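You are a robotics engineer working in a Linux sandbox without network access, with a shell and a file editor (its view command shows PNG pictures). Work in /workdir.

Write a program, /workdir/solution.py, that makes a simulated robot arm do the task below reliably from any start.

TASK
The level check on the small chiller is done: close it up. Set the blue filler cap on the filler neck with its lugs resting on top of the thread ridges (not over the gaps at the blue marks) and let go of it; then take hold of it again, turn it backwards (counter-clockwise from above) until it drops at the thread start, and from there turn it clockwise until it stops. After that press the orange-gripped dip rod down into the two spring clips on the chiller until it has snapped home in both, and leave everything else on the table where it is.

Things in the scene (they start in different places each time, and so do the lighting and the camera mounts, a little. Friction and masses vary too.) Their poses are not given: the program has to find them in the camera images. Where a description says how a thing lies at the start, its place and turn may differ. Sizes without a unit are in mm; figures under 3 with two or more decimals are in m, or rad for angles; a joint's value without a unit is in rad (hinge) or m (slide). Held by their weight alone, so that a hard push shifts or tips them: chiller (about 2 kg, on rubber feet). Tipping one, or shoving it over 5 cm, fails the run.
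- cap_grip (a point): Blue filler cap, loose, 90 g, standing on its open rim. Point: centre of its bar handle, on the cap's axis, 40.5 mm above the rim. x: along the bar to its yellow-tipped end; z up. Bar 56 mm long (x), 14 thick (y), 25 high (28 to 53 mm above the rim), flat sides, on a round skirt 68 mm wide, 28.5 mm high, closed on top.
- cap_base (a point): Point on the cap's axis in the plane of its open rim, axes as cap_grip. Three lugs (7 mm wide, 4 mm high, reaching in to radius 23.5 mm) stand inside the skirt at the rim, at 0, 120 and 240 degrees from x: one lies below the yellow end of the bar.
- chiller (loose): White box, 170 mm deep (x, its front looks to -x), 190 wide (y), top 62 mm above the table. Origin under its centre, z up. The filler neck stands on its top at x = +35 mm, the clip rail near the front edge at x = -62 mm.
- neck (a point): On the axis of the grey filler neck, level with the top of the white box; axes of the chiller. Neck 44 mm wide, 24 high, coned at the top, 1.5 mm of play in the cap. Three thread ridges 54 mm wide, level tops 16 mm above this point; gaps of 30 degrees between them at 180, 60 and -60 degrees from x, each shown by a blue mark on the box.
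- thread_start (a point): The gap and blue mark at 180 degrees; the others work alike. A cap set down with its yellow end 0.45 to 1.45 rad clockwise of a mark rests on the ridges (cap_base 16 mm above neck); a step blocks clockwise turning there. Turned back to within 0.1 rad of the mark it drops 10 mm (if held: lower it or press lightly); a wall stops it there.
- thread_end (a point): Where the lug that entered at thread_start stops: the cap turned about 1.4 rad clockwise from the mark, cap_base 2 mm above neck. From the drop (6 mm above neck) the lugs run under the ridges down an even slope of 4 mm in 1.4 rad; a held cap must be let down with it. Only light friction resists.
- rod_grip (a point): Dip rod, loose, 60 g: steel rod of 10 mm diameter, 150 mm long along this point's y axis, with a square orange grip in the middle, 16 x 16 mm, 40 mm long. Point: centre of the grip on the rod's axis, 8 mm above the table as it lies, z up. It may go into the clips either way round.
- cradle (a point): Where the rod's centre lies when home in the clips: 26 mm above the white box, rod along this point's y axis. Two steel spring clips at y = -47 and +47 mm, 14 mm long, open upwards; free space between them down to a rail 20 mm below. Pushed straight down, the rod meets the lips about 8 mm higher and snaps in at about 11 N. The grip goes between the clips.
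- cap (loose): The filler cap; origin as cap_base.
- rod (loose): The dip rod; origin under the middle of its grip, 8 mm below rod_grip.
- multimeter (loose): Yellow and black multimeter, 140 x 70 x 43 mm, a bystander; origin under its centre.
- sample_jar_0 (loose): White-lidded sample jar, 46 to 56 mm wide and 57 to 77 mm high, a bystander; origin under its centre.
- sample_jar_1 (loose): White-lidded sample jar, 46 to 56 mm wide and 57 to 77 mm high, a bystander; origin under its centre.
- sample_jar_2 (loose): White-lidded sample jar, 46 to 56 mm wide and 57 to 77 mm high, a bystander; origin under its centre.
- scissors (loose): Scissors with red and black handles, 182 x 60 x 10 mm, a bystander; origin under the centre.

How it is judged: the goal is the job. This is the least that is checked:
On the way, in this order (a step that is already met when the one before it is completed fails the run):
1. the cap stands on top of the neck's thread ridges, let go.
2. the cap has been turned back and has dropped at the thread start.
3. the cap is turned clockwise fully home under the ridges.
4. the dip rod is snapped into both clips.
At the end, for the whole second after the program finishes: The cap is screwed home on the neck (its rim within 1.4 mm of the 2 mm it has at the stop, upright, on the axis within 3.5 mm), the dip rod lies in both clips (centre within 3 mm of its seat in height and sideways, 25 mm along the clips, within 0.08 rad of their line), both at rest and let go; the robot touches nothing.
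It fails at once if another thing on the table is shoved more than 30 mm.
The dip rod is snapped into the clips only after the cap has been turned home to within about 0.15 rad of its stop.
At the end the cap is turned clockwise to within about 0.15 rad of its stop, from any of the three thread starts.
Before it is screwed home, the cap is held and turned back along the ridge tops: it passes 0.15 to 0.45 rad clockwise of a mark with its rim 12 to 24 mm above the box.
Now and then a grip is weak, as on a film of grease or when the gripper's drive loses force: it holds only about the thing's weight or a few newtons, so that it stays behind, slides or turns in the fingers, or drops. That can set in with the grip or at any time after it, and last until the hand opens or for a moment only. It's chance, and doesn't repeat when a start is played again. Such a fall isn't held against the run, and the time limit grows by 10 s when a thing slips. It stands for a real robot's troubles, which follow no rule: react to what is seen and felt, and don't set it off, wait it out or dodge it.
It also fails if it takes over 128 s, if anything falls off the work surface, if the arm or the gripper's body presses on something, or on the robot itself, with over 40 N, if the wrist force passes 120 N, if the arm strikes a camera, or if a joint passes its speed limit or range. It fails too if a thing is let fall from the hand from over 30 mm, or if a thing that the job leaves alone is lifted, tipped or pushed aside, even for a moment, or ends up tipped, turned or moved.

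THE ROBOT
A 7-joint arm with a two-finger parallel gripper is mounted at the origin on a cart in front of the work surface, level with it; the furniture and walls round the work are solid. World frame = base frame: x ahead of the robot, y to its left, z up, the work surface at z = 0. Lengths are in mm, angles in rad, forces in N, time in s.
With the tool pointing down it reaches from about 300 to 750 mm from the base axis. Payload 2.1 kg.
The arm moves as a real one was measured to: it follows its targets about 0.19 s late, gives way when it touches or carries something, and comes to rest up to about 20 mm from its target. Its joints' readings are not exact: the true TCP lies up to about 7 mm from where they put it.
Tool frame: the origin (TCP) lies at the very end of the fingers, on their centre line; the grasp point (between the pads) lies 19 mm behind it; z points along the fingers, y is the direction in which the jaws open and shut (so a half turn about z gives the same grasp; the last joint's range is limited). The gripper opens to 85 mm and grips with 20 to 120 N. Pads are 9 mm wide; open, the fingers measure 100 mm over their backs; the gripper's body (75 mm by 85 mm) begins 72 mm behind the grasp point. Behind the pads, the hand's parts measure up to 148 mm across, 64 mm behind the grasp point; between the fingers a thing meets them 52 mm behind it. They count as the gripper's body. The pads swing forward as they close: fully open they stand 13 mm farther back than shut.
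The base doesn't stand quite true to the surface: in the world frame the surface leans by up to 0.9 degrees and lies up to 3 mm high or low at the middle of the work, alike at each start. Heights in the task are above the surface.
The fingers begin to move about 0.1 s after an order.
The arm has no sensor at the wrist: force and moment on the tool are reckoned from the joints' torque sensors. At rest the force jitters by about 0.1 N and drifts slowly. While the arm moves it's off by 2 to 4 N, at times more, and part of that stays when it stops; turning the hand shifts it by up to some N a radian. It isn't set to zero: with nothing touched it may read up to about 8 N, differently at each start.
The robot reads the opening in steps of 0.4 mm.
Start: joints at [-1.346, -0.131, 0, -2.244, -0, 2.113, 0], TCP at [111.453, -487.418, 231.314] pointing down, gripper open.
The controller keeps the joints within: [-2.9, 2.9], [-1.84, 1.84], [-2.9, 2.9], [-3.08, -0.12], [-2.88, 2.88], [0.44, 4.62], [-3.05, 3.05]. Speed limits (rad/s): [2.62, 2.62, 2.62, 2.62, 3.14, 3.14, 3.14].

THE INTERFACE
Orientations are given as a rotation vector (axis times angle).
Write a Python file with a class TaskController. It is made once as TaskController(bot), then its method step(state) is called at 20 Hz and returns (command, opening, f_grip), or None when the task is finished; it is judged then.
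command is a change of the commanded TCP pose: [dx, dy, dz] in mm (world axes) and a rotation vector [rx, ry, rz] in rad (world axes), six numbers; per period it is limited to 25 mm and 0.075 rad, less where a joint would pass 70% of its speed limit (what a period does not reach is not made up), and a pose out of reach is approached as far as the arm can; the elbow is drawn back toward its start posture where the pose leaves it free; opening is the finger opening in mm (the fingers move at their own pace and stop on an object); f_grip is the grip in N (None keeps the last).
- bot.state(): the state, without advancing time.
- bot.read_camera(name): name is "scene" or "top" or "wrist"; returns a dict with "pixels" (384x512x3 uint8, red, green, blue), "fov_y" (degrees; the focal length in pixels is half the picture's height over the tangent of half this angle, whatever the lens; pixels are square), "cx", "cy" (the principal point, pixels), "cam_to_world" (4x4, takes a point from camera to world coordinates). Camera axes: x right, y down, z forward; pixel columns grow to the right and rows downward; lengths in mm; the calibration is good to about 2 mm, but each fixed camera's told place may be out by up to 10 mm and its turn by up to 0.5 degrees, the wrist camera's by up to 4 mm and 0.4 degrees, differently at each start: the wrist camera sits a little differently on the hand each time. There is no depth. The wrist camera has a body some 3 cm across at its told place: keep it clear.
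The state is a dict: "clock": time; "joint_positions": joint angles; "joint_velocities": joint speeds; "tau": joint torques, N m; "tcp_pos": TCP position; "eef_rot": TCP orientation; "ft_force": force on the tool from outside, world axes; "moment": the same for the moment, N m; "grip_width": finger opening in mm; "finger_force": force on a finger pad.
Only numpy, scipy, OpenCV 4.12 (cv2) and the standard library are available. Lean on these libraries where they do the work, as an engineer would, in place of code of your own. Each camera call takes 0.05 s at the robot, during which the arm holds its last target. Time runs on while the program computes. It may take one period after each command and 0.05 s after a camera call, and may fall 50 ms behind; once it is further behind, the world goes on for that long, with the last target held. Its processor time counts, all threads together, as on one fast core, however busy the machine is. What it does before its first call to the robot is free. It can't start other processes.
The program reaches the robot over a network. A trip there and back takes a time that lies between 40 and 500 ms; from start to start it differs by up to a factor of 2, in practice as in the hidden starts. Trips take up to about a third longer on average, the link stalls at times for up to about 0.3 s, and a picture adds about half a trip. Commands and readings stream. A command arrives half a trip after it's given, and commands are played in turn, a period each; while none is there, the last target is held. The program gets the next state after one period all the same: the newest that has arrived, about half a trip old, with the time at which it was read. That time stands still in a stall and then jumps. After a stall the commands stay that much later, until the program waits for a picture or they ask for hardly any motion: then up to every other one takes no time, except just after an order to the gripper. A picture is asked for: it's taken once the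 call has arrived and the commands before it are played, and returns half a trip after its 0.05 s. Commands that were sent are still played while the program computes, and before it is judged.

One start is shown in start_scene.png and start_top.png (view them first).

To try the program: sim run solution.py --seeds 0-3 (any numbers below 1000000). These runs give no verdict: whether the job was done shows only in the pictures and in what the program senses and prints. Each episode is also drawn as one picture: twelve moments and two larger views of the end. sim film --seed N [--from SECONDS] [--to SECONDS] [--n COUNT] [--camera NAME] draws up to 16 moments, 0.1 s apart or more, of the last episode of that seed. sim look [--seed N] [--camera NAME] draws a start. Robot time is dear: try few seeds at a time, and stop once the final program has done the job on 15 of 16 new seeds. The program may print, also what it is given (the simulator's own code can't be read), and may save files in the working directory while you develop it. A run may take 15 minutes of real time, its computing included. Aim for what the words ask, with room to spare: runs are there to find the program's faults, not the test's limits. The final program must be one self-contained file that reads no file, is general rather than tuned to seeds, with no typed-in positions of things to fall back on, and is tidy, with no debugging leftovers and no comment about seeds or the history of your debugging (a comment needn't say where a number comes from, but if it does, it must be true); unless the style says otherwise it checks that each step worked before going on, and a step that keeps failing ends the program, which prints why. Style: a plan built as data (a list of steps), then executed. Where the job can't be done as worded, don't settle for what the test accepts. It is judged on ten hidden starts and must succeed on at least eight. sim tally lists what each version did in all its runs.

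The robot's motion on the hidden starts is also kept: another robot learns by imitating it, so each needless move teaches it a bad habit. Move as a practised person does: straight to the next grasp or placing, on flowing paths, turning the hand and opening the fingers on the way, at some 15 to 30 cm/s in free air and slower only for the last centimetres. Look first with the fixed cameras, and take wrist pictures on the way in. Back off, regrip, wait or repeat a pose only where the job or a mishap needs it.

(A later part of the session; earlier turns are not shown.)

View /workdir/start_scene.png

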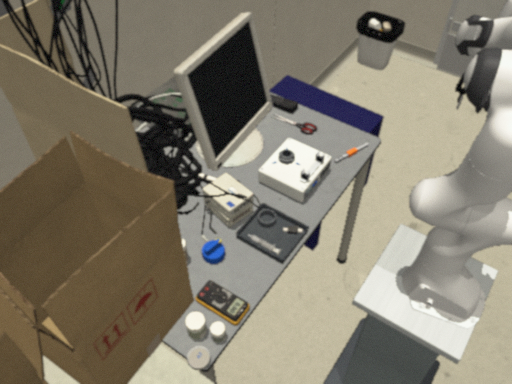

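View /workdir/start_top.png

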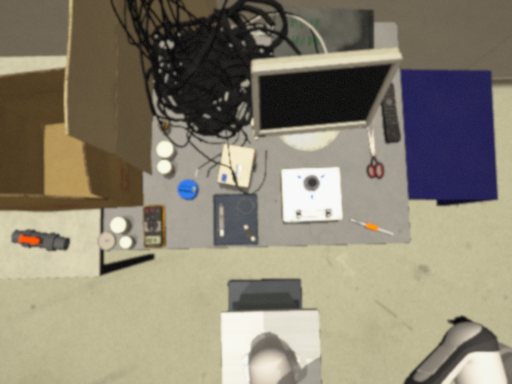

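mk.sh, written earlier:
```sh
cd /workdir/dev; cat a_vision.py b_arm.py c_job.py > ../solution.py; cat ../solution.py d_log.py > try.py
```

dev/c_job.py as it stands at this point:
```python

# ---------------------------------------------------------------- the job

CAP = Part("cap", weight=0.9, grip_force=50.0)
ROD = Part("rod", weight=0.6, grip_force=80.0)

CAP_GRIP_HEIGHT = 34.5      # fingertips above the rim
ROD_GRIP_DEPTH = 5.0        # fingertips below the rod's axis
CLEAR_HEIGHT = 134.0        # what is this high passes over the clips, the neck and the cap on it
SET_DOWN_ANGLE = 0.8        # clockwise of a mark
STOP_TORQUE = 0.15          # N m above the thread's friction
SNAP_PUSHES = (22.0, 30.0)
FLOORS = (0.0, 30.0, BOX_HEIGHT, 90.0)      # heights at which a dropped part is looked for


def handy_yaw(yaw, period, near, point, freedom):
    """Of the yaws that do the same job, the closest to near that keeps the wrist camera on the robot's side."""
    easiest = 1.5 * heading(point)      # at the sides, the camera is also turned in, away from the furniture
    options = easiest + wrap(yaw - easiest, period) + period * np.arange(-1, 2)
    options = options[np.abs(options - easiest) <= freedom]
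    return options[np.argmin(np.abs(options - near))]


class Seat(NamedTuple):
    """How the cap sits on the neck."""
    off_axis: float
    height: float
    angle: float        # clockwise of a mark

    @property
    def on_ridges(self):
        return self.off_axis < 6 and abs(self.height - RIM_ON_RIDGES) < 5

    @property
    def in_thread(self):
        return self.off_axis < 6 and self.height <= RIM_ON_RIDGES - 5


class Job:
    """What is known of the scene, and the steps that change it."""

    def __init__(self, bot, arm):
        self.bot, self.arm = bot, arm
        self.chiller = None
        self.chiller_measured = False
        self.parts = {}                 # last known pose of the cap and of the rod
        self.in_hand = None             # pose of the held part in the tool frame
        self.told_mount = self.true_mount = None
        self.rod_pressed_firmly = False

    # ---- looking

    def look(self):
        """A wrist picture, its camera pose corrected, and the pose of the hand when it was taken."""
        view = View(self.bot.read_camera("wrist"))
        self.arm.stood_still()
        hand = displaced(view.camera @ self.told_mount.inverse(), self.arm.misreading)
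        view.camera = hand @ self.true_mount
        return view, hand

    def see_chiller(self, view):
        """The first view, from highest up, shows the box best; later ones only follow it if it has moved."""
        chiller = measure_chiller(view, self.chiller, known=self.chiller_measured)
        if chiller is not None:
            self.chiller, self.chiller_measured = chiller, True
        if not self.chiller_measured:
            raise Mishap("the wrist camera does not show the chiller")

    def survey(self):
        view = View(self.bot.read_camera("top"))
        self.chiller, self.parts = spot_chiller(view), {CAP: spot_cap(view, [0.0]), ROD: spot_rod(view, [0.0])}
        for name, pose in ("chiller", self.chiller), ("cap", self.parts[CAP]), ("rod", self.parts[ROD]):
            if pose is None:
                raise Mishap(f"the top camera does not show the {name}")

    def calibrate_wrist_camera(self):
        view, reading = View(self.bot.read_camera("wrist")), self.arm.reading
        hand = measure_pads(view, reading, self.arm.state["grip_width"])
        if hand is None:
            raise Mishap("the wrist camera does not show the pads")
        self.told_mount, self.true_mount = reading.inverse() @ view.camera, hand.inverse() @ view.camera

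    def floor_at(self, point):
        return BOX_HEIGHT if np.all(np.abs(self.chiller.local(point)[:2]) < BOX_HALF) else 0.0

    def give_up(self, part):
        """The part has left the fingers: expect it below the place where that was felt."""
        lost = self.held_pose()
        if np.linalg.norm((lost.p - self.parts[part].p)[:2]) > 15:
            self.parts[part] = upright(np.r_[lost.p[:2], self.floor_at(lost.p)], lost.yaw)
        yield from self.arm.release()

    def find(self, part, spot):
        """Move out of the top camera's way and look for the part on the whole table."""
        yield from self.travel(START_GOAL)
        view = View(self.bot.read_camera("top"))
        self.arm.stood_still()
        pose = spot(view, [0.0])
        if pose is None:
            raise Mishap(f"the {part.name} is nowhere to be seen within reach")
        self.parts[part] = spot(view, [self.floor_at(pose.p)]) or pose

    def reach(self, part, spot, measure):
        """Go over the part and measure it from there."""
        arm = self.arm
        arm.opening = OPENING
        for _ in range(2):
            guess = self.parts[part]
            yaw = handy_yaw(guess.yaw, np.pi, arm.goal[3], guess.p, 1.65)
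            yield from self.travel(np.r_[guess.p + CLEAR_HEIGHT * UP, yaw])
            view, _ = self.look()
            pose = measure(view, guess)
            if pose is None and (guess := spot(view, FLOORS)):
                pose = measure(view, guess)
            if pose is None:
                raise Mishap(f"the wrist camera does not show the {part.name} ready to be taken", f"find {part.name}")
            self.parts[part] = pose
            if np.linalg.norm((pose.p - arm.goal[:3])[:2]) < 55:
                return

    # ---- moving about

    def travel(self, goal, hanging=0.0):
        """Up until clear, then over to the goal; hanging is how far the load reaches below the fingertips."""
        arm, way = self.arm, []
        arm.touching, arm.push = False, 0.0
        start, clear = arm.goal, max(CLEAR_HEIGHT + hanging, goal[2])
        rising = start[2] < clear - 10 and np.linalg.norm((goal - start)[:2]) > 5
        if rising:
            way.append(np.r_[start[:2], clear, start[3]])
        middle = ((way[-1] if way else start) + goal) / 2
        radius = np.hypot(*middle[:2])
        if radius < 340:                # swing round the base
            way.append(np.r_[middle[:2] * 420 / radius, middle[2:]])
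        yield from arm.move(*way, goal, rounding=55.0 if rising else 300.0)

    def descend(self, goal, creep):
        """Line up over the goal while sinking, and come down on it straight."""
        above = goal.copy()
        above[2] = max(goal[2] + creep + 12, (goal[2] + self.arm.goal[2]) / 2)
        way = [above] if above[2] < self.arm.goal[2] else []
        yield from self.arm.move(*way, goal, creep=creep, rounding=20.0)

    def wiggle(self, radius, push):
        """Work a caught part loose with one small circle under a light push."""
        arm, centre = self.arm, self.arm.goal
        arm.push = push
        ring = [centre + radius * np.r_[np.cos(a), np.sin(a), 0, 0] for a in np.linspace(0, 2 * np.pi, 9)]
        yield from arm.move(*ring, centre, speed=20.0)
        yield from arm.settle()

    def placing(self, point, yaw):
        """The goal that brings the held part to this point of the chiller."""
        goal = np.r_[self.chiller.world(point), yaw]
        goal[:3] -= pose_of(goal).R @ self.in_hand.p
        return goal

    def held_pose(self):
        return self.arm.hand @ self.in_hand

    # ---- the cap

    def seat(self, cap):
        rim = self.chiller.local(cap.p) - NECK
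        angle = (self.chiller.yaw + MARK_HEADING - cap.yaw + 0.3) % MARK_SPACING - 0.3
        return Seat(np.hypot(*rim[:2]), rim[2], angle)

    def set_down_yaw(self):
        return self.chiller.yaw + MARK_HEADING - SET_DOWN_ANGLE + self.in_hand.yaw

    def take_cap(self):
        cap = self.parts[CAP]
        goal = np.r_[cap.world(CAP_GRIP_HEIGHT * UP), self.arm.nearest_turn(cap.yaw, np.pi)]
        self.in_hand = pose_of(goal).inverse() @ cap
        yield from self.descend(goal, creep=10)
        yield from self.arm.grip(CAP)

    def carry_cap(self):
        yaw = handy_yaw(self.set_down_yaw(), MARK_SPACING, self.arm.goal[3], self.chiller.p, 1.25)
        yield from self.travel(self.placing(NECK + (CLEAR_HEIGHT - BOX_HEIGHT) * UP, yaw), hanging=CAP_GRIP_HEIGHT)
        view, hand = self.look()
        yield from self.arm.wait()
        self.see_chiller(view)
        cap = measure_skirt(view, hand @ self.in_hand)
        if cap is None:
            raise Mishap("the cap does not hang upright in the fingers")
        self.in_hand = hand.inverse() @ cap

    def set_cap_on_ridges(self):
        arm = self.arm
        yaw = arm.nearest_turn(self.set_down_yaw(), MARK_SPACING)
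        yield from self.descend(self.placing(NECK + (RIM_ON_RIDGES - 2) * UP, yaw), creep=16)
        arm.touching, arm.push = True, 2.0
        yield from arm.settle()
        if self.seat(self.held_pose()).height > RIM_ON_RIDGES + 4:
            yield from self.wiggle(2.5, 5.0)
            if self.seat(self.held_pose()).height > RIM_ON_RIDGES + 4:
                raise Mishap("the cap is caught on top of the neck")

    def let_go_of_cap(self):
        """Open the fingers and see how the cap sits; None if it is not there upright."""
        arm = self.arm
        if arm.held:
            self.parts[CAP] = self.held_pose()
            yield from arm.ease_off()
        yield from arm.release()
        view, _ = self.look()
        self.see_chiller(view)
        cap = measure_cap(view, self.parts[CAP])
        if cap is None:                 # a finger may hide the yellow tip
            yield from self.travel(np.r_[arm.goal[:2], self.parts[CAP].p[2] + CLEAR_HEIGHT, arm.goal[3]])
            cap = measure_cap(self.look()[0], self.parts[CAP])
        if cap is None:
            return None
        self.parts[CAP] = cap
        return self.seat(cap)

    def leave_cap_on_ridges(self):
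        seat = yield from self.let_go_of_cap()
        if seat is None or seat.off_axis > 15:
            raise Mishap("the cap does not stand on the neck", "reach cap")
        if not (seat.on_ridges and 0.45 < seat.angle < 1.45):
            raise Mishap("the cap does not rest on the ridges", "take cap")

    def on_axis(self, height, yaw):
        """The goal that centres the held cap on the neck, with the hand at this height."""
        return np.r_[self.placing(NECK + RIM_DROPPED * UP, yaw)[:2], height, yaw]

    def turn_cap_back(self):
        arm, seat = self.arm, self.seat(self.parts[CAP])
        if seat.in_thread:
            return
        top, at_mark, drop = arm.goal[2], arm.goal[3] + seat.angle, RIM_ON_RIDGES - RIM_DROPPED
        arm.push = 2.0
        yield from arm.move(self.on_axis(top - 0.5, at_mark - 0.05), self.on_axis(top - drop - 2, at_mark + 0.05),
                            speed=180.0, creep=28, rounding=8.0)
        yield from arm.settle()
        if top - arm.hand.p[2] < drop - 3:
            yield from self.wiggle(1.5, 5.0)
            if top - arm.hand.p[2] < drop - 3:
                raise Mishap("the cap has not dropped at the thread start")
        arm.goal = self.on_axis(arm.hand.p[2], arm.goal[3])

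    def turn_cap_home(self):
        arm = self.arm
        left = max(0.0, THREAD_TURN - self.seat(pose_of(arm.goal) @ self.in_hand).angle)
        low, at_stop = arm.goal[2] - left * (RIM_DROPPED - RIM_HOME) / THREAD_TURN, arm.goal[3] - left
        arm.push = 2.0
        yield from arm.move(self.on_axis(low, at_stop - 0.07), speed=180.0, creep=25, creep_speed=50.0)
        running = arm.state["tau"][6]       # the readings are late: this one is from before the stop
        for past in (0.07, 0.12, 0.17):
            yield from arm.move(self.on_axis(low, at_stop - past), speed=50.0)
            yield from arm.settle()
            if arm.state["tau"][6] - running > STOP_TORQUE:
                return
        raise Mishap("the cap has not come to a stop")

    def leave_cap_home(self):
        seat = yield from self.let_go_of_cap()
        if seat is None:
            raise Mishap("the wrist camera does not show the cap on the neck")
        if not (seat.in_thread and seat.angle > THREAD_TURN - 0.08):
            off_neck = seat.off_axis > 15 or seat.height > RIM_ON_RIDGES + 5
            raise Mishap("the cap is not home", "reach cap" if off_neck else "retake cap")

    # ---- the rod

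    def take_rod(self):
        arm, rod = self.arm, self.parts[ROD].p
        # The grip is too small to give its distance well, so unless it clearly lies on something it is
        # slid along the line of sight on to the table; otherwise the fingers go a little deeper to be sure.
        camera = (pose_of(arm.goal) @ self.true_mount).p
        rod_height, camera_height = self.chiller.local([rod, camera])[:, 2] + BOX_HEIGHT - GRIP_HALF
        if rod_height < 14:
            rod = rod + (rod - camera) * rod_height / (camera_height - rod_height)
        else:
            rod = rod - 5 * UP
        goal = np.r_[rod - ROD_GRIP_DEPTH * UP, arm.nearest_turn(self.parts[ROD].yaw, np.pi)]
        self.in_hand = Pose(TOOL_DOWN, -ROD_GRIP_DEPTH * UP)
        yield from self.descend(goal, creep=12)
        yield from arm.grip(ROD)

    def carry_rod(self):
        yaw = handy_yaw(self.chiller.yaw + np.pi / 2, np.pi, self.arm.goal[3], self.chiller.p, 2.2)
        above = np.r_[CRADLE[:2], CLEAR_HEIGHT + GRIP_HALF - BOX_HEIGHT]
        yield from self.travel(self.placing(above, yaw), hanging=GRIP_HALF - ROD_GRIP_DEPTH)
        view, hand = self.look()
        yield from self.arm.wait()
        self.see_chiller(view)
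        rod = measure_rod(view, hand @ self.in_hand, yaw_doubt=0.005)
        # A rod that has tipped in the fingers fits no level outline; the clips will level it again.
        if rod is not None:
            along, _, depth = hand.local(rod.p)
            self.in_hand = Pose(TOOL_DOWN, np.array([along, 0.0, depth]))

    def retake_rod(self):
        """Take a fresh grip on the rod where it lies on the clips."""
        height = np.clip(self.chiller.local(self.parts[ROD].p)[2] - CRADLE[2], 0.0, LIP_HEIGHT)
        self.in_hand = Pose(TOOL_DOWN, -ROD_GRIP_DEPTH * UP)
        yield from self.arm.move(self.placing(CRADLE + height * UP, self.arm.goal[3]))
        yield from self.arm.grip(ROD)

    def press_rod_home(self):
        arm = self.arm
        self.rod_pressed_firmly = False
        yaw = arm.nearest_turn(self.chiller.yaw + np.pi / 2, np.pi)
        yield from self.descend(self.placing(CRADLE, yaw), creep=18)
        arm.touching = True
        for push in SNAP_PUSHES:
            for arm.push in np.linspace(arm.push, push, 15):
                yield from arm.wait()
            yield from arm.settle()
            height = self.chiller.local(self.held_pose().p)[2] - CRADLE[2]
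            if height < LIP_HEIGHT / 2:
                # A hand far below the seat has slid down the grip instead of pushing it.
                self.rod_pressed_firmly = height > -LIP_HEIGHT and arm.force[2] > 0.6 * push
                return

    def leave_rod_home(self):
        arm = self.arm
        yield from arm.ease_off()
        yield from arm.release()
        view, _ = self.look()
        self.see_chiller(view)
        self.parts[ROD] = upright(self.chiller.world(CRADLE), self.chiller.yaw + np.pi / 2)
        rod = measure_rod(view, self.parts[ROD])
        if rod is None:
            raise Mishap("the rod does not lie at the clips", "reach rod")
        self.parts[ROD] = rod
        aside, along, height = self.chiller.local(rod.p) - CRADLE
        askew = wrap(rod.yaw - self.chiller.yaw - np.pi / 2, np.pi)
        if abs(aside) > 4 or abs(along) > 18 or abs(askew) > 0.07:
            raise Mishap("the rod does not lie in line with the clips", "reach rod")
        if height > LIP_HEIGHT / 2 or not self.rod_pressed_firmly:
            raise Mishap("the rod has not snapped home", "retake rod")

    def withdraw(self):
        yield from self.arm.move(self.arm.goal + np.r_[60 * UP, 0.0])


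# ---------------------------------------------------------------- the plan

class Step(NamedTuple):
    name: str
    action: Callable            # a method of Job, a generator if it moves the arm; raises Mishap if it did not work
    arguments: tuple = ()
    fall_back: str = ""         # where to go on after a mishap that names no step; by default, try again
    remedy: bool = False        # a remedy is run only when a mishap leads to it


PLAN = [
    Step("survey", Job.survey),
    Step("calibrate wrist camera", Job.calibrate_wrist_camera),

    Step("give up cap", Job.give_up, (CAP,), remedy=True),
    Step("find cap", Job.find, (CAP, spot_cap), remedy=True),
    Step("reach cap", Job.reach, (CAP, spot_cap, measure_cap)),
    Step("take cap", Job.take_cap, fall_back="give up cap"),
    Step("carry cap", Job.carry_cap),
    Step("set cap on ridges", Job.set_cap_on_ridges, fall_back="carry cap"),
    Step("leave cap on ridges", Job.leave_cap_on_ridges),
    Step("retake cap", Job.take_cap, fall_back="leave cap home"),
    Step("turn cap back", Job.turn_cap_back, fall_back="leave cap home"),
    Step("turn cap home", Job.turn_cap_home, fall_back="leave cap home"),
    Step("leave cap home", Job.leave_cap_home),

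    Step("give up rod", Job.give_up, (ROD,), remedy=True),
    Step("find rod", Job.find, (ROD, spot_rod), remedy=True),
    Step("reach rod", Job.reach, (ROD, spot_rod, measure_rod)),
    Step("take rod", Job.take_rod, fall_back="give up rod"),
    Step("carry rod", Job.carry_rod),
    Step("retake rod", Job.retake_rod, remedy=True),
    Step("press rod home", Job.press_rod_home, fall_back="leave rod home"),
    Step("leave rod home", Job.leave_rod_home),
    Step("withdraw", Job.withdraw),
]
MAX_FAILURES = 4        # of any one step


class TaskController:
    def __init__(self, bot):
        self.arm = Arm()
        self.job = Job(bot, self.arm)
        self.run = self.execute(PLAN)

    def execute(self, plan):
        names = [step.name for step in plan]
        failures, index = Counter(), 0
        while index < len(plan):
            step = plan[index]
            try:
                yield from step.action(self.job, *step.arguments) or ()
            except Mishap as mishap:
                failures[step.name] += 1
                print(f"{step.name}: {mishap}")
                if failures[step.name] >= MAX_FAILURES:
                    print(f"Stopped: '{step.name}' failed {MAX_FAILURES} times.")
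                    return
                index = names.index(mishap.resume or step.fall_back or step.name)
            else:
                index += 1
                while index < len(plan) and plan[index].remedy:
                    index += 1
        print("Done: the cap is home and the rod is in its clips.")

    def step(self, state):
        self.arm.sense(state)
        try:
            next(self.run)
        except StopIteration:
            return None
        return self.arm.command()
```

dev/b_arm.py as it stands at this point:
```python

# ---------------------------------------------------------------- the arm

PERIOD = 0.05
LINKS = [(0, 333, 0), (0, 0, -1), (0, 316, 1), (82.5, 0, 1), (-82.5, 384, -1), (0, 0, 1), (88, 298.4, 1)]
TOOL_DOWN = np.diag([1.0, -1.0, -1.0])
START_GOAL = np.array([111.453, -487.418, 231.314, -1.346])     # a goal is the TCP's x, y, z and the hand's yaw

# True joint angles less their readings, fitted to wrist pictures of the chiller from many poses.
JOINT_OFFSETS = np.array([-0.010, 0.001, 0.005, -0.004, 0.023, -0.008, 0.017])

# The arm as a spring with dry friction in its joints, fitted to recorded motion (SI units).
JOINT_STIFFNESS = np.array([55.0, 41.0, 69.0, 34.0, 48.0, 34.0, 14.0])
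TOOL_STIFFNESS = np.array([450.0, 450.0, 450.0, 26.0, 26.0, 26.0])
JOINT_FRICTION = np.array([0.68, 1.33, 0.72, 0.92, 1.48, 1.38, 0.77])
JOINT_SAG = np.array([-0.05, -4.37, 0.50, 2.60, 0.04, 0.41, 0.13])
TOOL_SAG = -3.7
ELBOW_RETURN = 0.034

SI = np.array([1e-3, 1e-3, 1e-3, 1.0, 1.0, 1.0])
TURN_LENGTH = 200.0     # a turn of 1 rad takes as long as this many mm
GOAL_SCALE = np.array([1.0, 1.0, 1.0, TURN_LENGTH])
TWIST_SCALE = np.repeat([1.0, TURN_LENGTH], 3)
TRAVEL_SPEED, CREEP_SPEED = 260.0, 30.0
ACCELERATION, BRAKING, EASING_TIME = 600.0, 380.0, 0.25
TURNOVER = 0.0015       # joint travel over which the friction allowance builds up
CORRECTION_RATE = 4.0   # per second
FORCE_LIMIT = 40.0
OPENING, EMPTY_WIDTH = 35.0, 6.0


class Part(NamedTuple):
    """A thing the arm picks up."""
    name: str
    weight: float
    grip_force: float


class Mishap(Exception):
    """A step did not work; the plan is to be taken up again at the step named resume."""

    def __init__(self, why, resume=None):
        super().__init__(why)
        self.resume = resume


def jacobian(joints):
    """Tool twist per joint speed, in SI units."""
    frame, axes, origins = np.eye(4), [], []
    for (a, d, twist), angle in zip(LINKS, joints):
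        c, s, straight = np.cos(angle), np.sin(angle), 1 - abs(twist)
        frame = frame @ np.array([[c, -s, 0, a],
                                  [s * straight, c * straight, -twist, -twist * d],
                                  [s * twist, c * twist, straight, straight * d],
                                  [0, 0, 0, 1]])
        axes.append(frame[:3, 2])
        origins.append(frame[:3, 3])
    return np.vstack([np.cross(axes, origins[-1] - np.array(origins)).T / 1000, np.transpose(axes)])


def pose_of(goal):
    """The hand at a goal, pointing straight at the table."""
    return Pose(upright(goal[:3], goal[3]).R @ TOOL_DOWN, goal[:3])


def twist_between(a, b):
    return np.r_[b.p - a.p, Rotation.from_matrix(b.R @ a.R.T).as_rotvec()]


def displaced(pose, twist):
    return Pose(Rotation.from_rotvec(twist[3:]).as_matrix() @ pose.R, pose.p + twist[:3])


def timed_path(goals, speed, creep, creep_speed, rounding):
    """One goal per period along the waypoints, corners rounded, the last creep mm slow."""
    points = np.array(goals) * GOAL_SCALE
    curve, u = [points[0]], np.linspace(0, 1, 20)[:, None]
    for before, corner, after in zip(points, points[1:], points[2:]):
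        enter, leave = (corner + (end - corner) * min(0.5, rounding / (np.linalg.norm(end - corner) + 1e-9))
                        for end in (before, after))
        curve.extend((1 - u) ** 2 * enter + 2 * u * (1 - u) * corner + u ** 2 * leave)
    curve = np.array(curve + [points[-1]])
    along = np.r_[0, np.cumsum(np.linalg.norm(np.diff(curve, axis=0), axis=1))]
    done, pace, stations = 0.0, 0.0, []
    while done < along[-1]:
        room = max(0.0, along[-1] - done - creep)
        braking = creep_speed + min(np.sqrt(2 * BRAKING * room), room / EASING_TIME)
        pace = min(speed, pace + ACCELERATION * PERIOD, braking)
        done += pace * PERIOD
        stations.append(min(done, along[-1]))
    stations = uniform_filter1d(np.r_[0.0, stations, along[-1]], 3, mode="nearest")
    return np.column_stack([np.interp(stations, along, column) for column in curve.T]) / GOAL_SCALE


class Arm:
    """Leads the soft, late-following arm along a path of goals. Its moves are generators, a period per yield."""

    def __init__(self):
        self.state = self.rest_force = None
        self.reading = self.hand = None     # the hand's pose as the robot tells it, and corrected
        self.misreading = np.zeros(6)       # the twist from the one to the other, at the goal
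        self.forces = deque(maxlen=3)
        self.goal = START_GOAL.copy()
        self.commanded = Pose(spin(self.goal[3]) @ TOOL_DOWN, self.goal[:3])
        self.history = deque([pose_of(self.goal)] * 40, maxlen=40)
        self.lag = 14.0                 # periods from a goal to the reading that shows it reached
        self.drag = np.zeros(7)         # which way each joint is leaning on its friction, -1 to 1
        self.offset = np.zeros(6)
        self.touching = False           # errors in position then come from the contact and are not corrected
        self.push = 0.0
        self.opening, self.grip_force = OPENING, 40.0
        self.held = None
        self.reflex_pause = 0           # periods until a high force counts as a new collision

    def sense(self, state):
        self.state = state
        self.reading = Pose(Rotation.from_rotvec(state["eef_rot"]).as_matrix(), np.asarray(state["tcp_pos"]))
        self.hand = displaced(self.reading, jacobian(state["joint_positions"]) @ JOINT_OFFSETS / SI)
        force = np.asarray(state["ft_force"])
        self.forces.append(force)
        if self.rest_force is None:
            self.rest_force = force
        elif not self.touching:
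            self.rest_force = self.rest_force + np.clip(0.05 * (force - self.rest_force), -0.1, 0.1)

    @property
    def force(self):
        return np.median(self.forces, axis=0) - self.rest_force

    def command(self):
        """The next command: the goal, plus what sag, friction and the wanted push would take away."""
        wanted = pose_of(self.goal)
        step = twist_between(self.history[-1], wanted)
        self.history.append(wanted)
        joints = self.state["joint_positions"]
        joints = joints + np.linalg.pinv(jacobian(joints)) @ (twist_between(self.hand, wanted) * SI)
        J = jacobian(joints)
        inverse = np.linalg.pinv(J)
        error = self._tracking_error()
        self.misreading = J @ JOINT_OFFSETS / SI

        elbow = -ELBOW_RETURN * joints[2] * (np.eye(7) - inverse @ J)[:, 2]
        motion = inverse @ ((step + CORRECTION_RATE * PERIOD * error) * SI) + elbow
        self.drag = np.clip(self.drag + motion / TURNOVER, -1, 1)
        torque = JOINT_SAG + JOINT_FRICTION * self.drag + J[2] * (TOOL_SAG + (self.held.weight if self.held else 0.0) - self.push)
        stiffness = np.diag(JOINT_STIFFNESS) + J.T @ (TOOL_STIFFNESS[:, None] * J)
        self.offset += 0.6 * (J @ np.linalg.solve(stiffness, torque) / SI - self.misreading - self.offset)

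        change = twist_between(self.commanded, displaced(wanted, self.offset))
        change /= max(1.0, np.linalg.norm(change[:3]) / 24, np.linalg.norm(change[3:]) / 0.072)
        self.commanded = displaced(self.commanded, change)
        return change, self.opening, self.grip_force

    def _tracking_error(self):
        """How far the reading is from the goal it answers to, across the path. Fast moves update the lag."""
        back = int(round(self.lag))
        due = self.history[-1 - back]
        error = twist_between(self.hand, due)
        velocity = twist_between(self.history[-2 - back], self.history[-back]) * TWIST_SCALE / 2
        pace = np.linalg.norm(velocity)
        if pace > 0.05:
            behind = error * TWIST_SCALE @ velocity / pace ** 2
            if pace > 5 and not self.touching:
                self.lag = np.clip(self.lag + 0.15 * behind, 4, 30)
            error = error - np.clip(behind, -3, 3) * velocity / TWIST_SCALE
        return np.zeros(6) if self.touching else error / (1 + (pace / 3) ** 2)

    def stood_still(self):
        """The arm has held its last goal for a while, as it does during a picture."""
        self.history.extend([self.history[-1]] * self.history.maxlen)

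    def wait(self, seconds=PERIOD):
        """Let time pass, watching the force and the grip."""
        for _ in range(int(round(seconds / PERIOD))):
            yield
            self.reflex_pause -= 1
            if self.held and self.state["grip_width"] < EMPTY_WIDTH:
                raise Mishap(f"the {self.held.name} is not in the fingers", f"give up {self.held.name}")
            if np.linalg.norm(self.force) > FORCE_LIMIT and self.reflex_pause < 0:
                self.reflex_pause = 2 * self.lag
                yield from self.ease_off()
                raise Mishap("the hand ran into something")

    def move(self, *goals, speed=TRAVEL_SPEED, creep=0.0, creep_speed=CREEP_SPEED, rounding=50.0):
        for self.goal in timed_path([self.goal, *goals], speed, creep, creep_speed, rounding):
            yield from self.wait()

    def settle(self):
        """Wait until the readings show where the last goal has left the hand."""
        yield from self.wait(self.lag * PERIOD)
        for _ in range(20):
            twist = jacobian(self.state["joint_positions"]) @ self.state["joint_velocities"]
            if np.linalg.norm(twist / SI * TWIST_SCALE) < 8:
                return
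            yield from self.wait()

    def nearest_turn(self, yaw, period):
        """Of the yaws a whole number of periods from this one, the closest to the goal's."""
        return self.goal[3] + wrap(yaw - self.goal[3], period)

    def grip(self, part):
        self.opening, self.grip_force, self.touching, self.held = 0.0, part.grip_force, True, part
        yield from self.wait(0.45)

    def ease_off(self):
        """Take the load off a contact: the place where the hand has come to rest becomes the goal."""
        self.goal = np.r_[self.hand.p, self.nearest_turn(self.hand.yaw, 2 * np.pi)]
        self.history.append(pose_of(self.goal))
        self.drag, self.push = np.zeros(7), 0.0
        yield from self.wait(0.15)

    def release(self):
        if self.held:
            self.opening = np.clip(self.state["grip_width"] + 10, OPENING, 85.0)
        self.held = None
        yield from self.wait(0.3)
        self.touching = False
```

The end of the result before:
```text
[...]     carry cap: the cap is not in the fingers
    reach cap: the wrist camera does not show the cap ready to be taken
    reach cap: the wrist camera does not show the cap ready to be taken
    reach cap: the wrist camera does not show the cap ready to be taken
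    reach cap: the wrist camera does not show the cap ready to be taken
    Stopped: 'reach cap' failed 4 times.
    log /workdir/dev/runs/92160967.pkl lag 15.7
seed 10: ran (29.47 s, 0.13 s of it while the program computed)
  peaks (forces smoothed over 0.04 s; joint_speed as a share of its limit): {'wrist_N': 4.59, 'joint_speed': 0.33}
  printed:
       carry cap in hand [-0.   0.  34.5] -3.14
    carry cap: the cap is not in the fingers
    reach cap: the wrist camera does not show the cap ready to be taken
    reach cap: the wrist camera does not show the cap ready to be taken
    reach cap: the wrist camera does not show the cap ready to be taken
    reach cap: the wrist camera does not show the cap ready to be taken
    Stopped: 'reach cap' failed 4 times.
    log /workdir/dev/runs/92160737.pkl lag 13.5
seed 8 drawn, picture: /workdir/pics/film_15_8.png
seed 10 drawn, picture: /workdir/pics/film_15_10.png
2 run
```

```bash
cd /workdir/dev; python3 pl.py 92160967; cp ../m2.png /tmp/a.png;  python3 pl.py 92160737; python3 -c "
import cv2,numpy as np
cv2.imwrite('../m2.png',np.vstack([cv2.imread('/tmp/a.png')[:384],cv2.imread('../m2.png')[:384]]))"; cd ..; sim film --seed 8 --from 7.8 --to 9.4 --n 12
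```

View /workdir/m2.png

```text
0.0 reach cap | 6.2 take cap | 9.0 carry cap | 11.0 give up cap | 11.3 reach cap | 12.7 find cap | 18.3 reach cap | 23.7 find cap | 29.5 reach cap | 35.0 find cap | 40.6 reach cap | 
 reach cap measure_skirt [457.681 274.134  -2.227   0.015   0.002  -1.135]
 reach cap measure_cap [457.681 274.134  -2.227   0.015   0.005  -1.016]
 reach cap measure_skirt [506.997 305.236  -4.167   0.018   0.005  -1.832]
 reach cap measure_skirt [505.764 291.498  19.485   0.011   0.004   1.135]
 reach cap measure_skirt [505.759 291.501  19.522   0.011   0.004  -2.356]
 reach cap measure_skirt [506.042 291.585  18.433   0.015   0.004   1.309]
 reach cap measure_skirt [506.052 291.638  18.181   0.015   0.004  -2.356]
 reach cap measure_skirt [505.852 291.509  19.196   0.013   0.004   1.222]
 reach cap measure_skirt [505.853 291.528  19.136   0.013   0.004  -2.356]0.0 reach cap | 3.0 take cap | 5.3 carry cap | 7.3 give up cap | 7.6 reach cap | 8.8 find cap | 12.2 reach cap | 15.1 find cap | 18.3 reach cap | 21.2 find cap | 24.4 reach cap | 
 reach cap measure_skirt [ 417.65  -332.091    3.511    0.017    0.006    1.047]
 reach cap measure_cap [ 417.65  -332.091    3.511    0.015    0.005    1.046]
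 reach cap measure_skirt [ 476.849 -325.874   19.858    0.013    0.005   -0.436]
 reach cap measure_skirt [ 474.662 -324.152   18.857    0.013    0.004   -0.524]
 reach cap measure_skirt [ 474.51  -324.03    19.144    0.014    0.004   -0.262]
 reach cap measure_skirt [ 474.712 -323.908   20.027    0.014    0.005   -0.524]
 reach cap measure_skirt [ 474.682 -324.068   19.069    0.014    0.004   -0.262]
 reach cap measure_skirt [ 475.117 -323.953   21.069    0.013    0.005   -0.611]
 reach cap measure_skirt [ 475.127 -323.955   21.084    0.013    0.005   -0.262]picture: /workdir/pics/part_0_8.png
```

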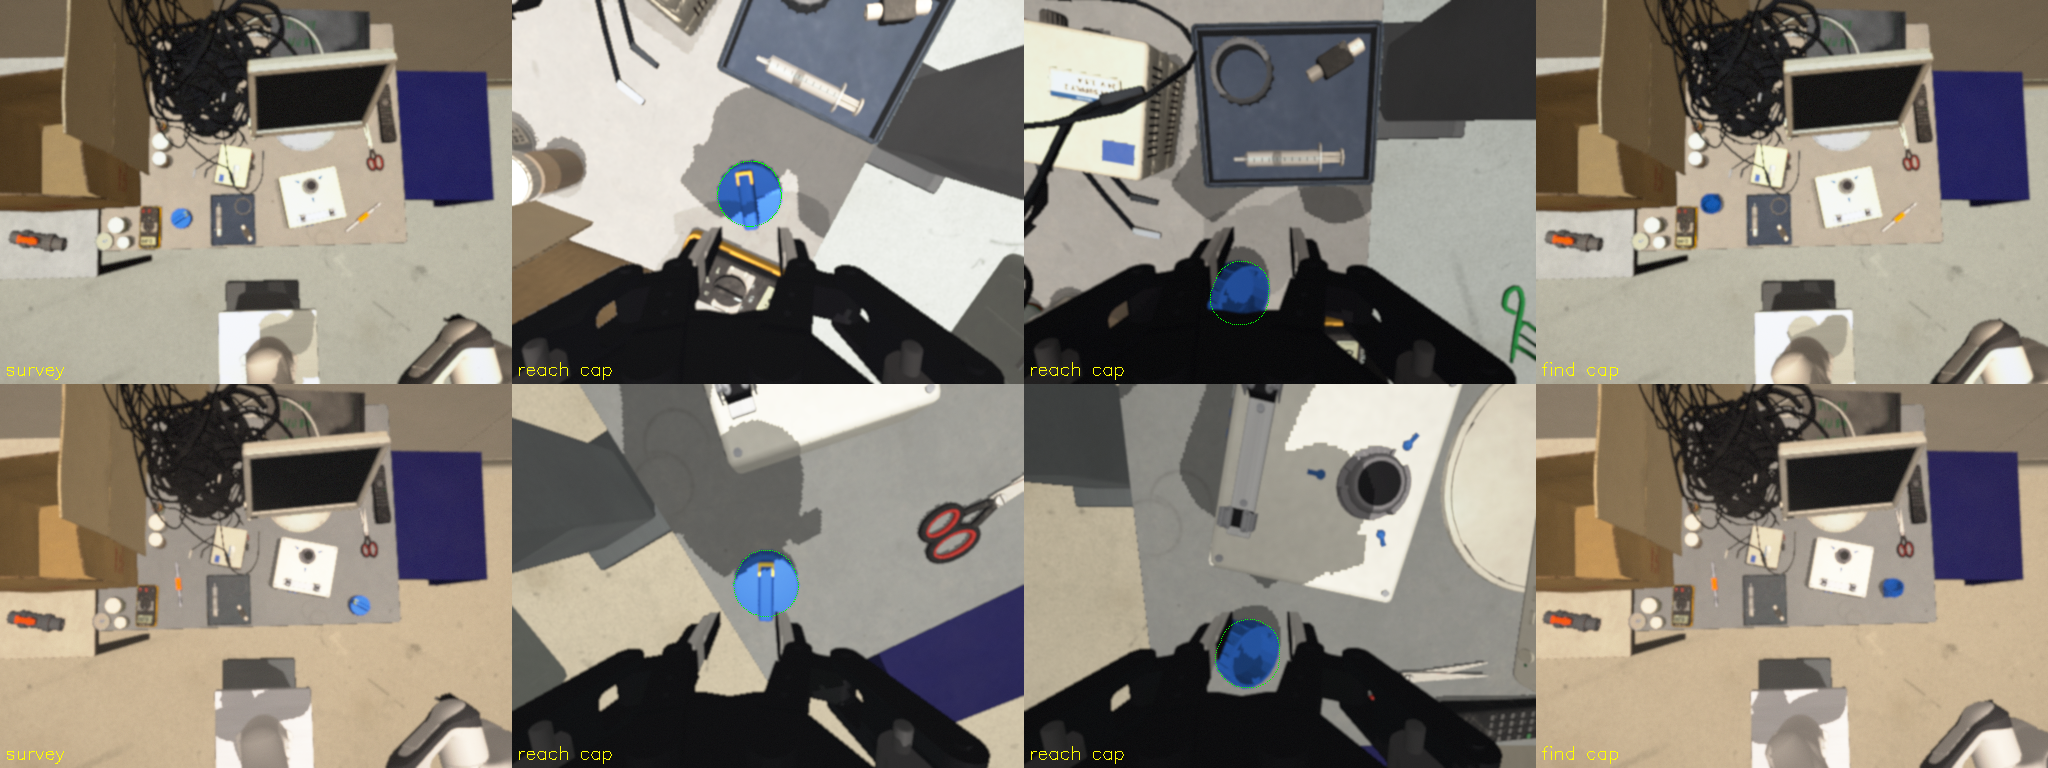

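```bash
cd /workdir; sim film --seed 8 --from 10.3 --to 11.8 --n 16 --camera wrist; sim film --seed 10 --from 6.7 --to 8.2 --n 16 --camera scene; ls -t pics | head -3
```

```text
picture: /workdir/pics/part_1_8.png
picture: /workdir/pics/part_2_10.png
part_2_10.png
part_1_8.png
part_0_8.png
```

View /workdir/pics/part_1_8.png

View /workdir/pics/part_2_10.png

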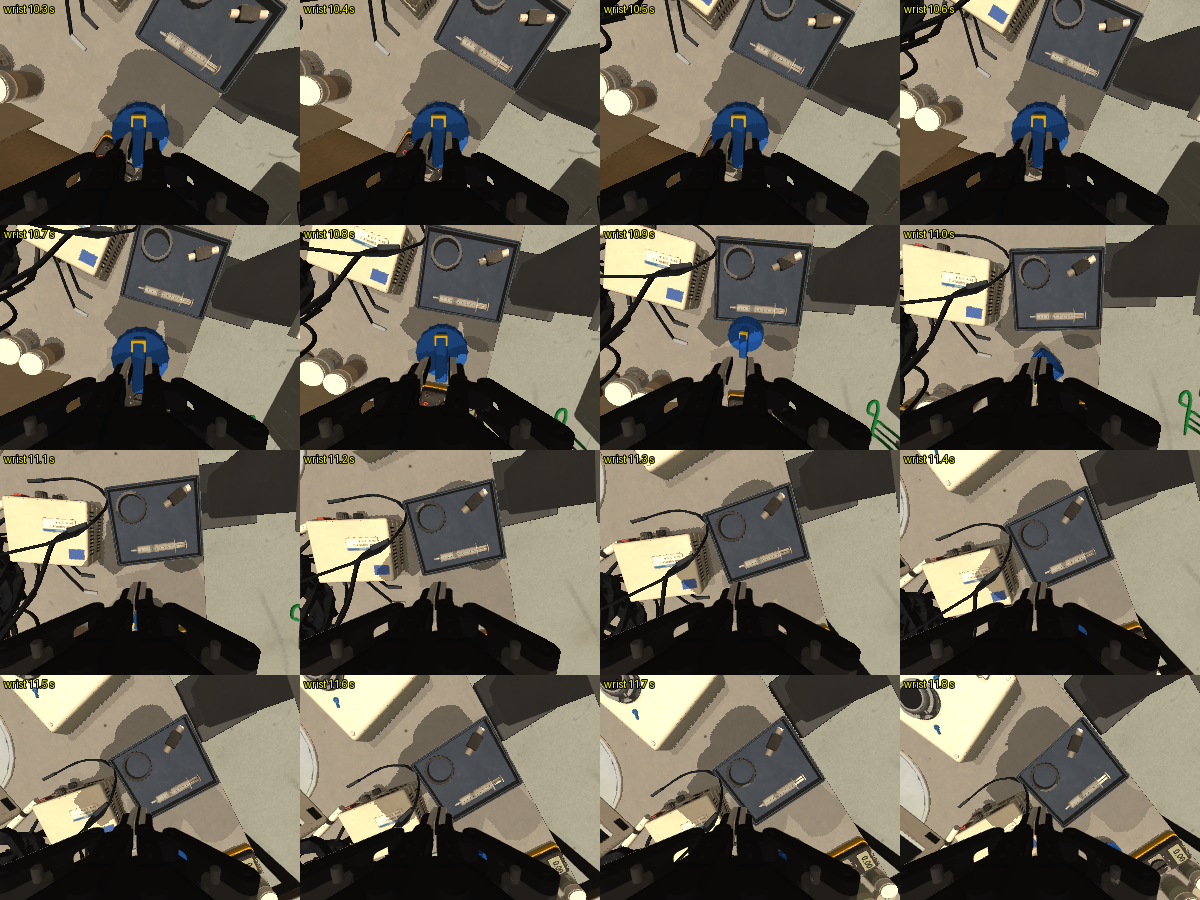

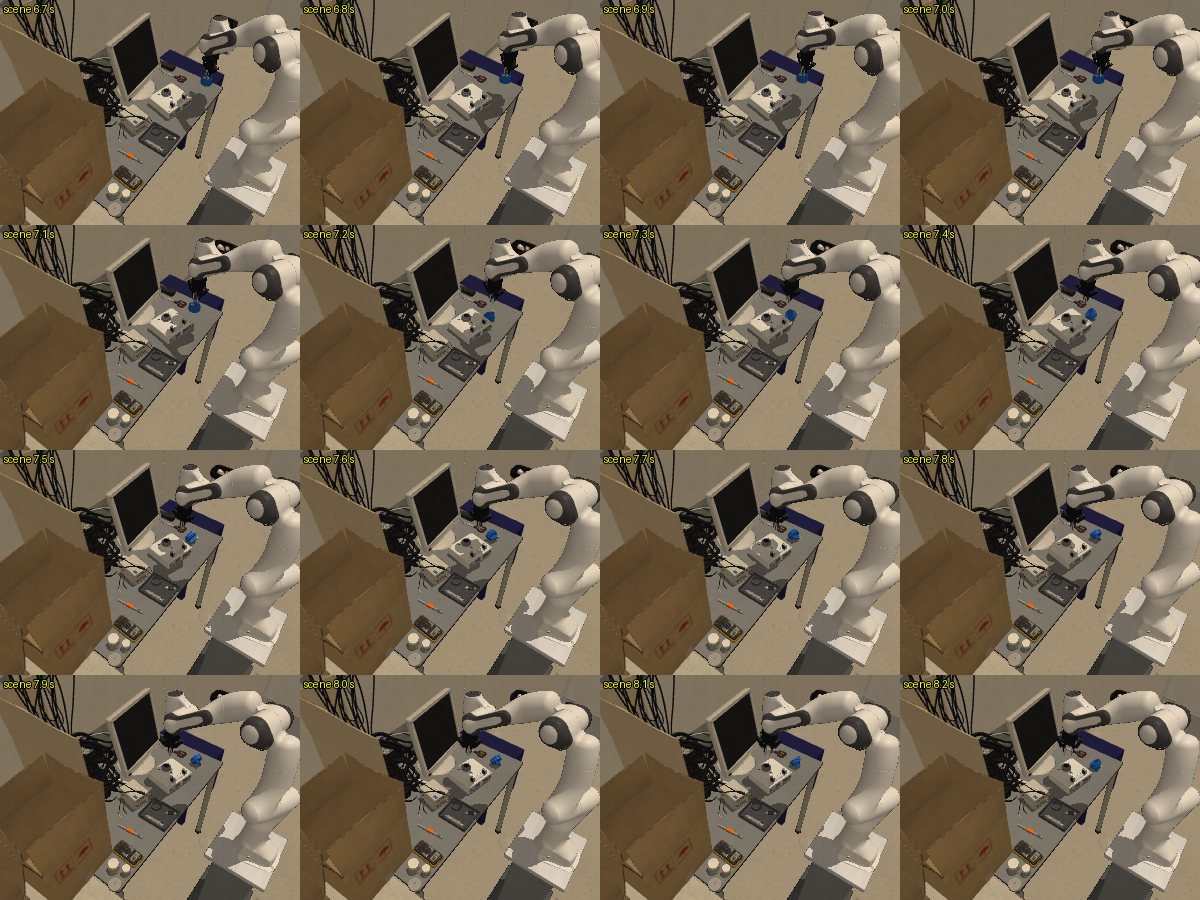

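```bash
cd /workdir/dev; python3 - <<'E'
s=open('c_job.py').read()
i=s.index("        for _ in range(2):");j=s.index("    # ---- moving about")
s=s[:i]+'''        for _ in range(3):
            guess = self.parts[part]
            yaw = handy_yaw(guess.yaw, np.pi, arm.goal[3], guess.p, 1.65)
            yield from self.travel(np.r_[guess.p + CLEAR_HEIGHT * UP, yaw])
            view, _ = self.look()
            pose = measure(view, guess)
            if pose is None:
                guess = spot(view, FLOORS)
                if guess is None:
                    raise Mishap(f"the {part.name} is not below the hand", f"find {part.name}")
                pose = measure(view, guess)
            self.parts[part] = pose or guess
            if pose and np.linalg.norm((pose.p - arm.goal[:3])[:2]) < 55:
                return
        raise Mishap(f"the {part.name} does not lie the right way up to be taken", STOP)

'''+s[j:]
s=s.replace('''                if failures[step.name] >= MAX_FAILURES:
                    print(f"Stopped: '{step.name}' failed {MAX_FAILURES} times.")''','''                if mishap.resume == STOP or failures[step.name] >= MAX_FAILURES:
                    print(f"Stopped at '{step.name}' after {failures[step.name]} failure(s): {mishap}.")''')
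open('c_job.py','w').write(s)
s=open('b_arm.py').read()
s=s.replace('''class Mishap(Exception):
    """A step did not work; the plan is to be taken up again at the step named resume."""''','''STOP = "stop"


class Mishap(Exception):
    """A step did not work; resume may name the step at which to take the plan up again, or be STOP."""''')
open('b_arm.py','w').write(s)
E
sh mk.sh; (cat try.py; echo "CAPN, RODN = 14, 24"; cat e_fault.py) > fault.py; cd ..; sim run dev/fault.py --seeds 8,10
```

```text
seed 8: ran (71.07 s)
  peaks (forces smoothed over 0.04 s; joint_speed as a share of its limit): {'wrist_N': 8.48, 'joint_speed': 0.41}
  printed:
       carry cap in hand [-0.   0.  34.5] 3.14
    carry cap: the cap is not in the fingers
       carry cap in hand [-0.533  0.061 32.518] -3.14
       set cap on ridges [ 1.079 15.571  0.795] F [-1.954 -2.8    5.942]
       leave cap on ridges [ 1.159 15.011  0.777]
       turn cap back [ 1.217  3.801 -0.05 ] F [1.107 1.161 1.802]
       turn cap home [ 2.551 -1.437  1.564] F [-5.847 -2.754 -0.371]
       leave cap home [1.7   5.175 0.094]
    leave cap home: the cap is not home
       turn cap back [3.452 5.319 0.137] F [ 3.571  0.201 -0.317]
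       turn cap home [1.852 3.781 1.454] F [-4.427 -0.397  2.207]
       leave cap home [1.53  1.613 1.386]
       carry rod in hand [-0. -0. -5.] 0.0
    carry rod: the rod is not in the fingers
    reach rod: the rod is not below the hand
    find rod: the rod is nowhere to be seen within reach
       carry rod in hand [-0. -0. -5.] 0.0
    carry rod: the rod is not in the fingers
       carry rod in hand [-0. -0. -5.] 0.0
    carry rod: the rod is not in the fingers
       carry rod in hand [-0. -0. -5.] 0.0
    carry rod: the rod is not in the fingers
    Stopped at 'carry rod' after 4 failure(s): the rod is not in the fingers.
    log /workdir/dev/runs/92162733.pkl lag 15.6
seed 10: ran (54.81 s)
  peaks (forces smoothed over 0.04 s; joint_speed as a share of its limit): {'wrist_N': 23.95, 'joint_speed': 0.4}
  printed:
       carry cap in hand [-0.   0.  34.5] -3.14
    carry cap: the cap is not in the fingers
       carry cap in hand [ 0.334 -0.233 34.955] -3.14
       set cap on ridges [ 0.326 13.983  0.801] F [-0.814 -0.275  2.414]
       leave cap on ridges [ 0.12  13.638  0.782]
       turn cap back [ 0.882  2.557 -0.047] F [ 0.578 -1.324  3.865]
       turn cap home [ 2.576 -3.275  1.466] F [ 0.244 -0.035 -0.435]
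       leave cap home [1.243 3.963 0.078]
    leave cap home: the cap is not home
       turn cap back [5.188 2.14  0.088] F [-0.063 -0.529 -1.006]
       turn cap home [1.556 1.701 1.442] F [-2.651  0.383  3.874]
       leave cap home [1.404 0.523 1.394]
       carry rod in hand [-0. -0. -5.] 0.0
    carry rod: the rod is not in the fingers
       carry rod in hand [ -0.403   0.    -12.917] 0.0
       press rod home [-0.458  1.437 -7.98 ] [-3.422  1.669 13.433]
       leave rod home [0.1   3.41  7.435]
    leave rod home: the rod has not snapped home
       press rod home [-0.414  2.462  2.115] [-3.702  0.341 18.978]
       leave rod home [-0.155  7.499 -1.94 ]
    Done: the cap is home and the rod is in its clips.
    log /workdir/dev/runs/92162455.pkl lag 11.9
seed 8 drawn, picture: /workdir/pics/film_17_8.png
seed 10 drawn, picture: /workdir/pics/film_17_10.png
2 run
```

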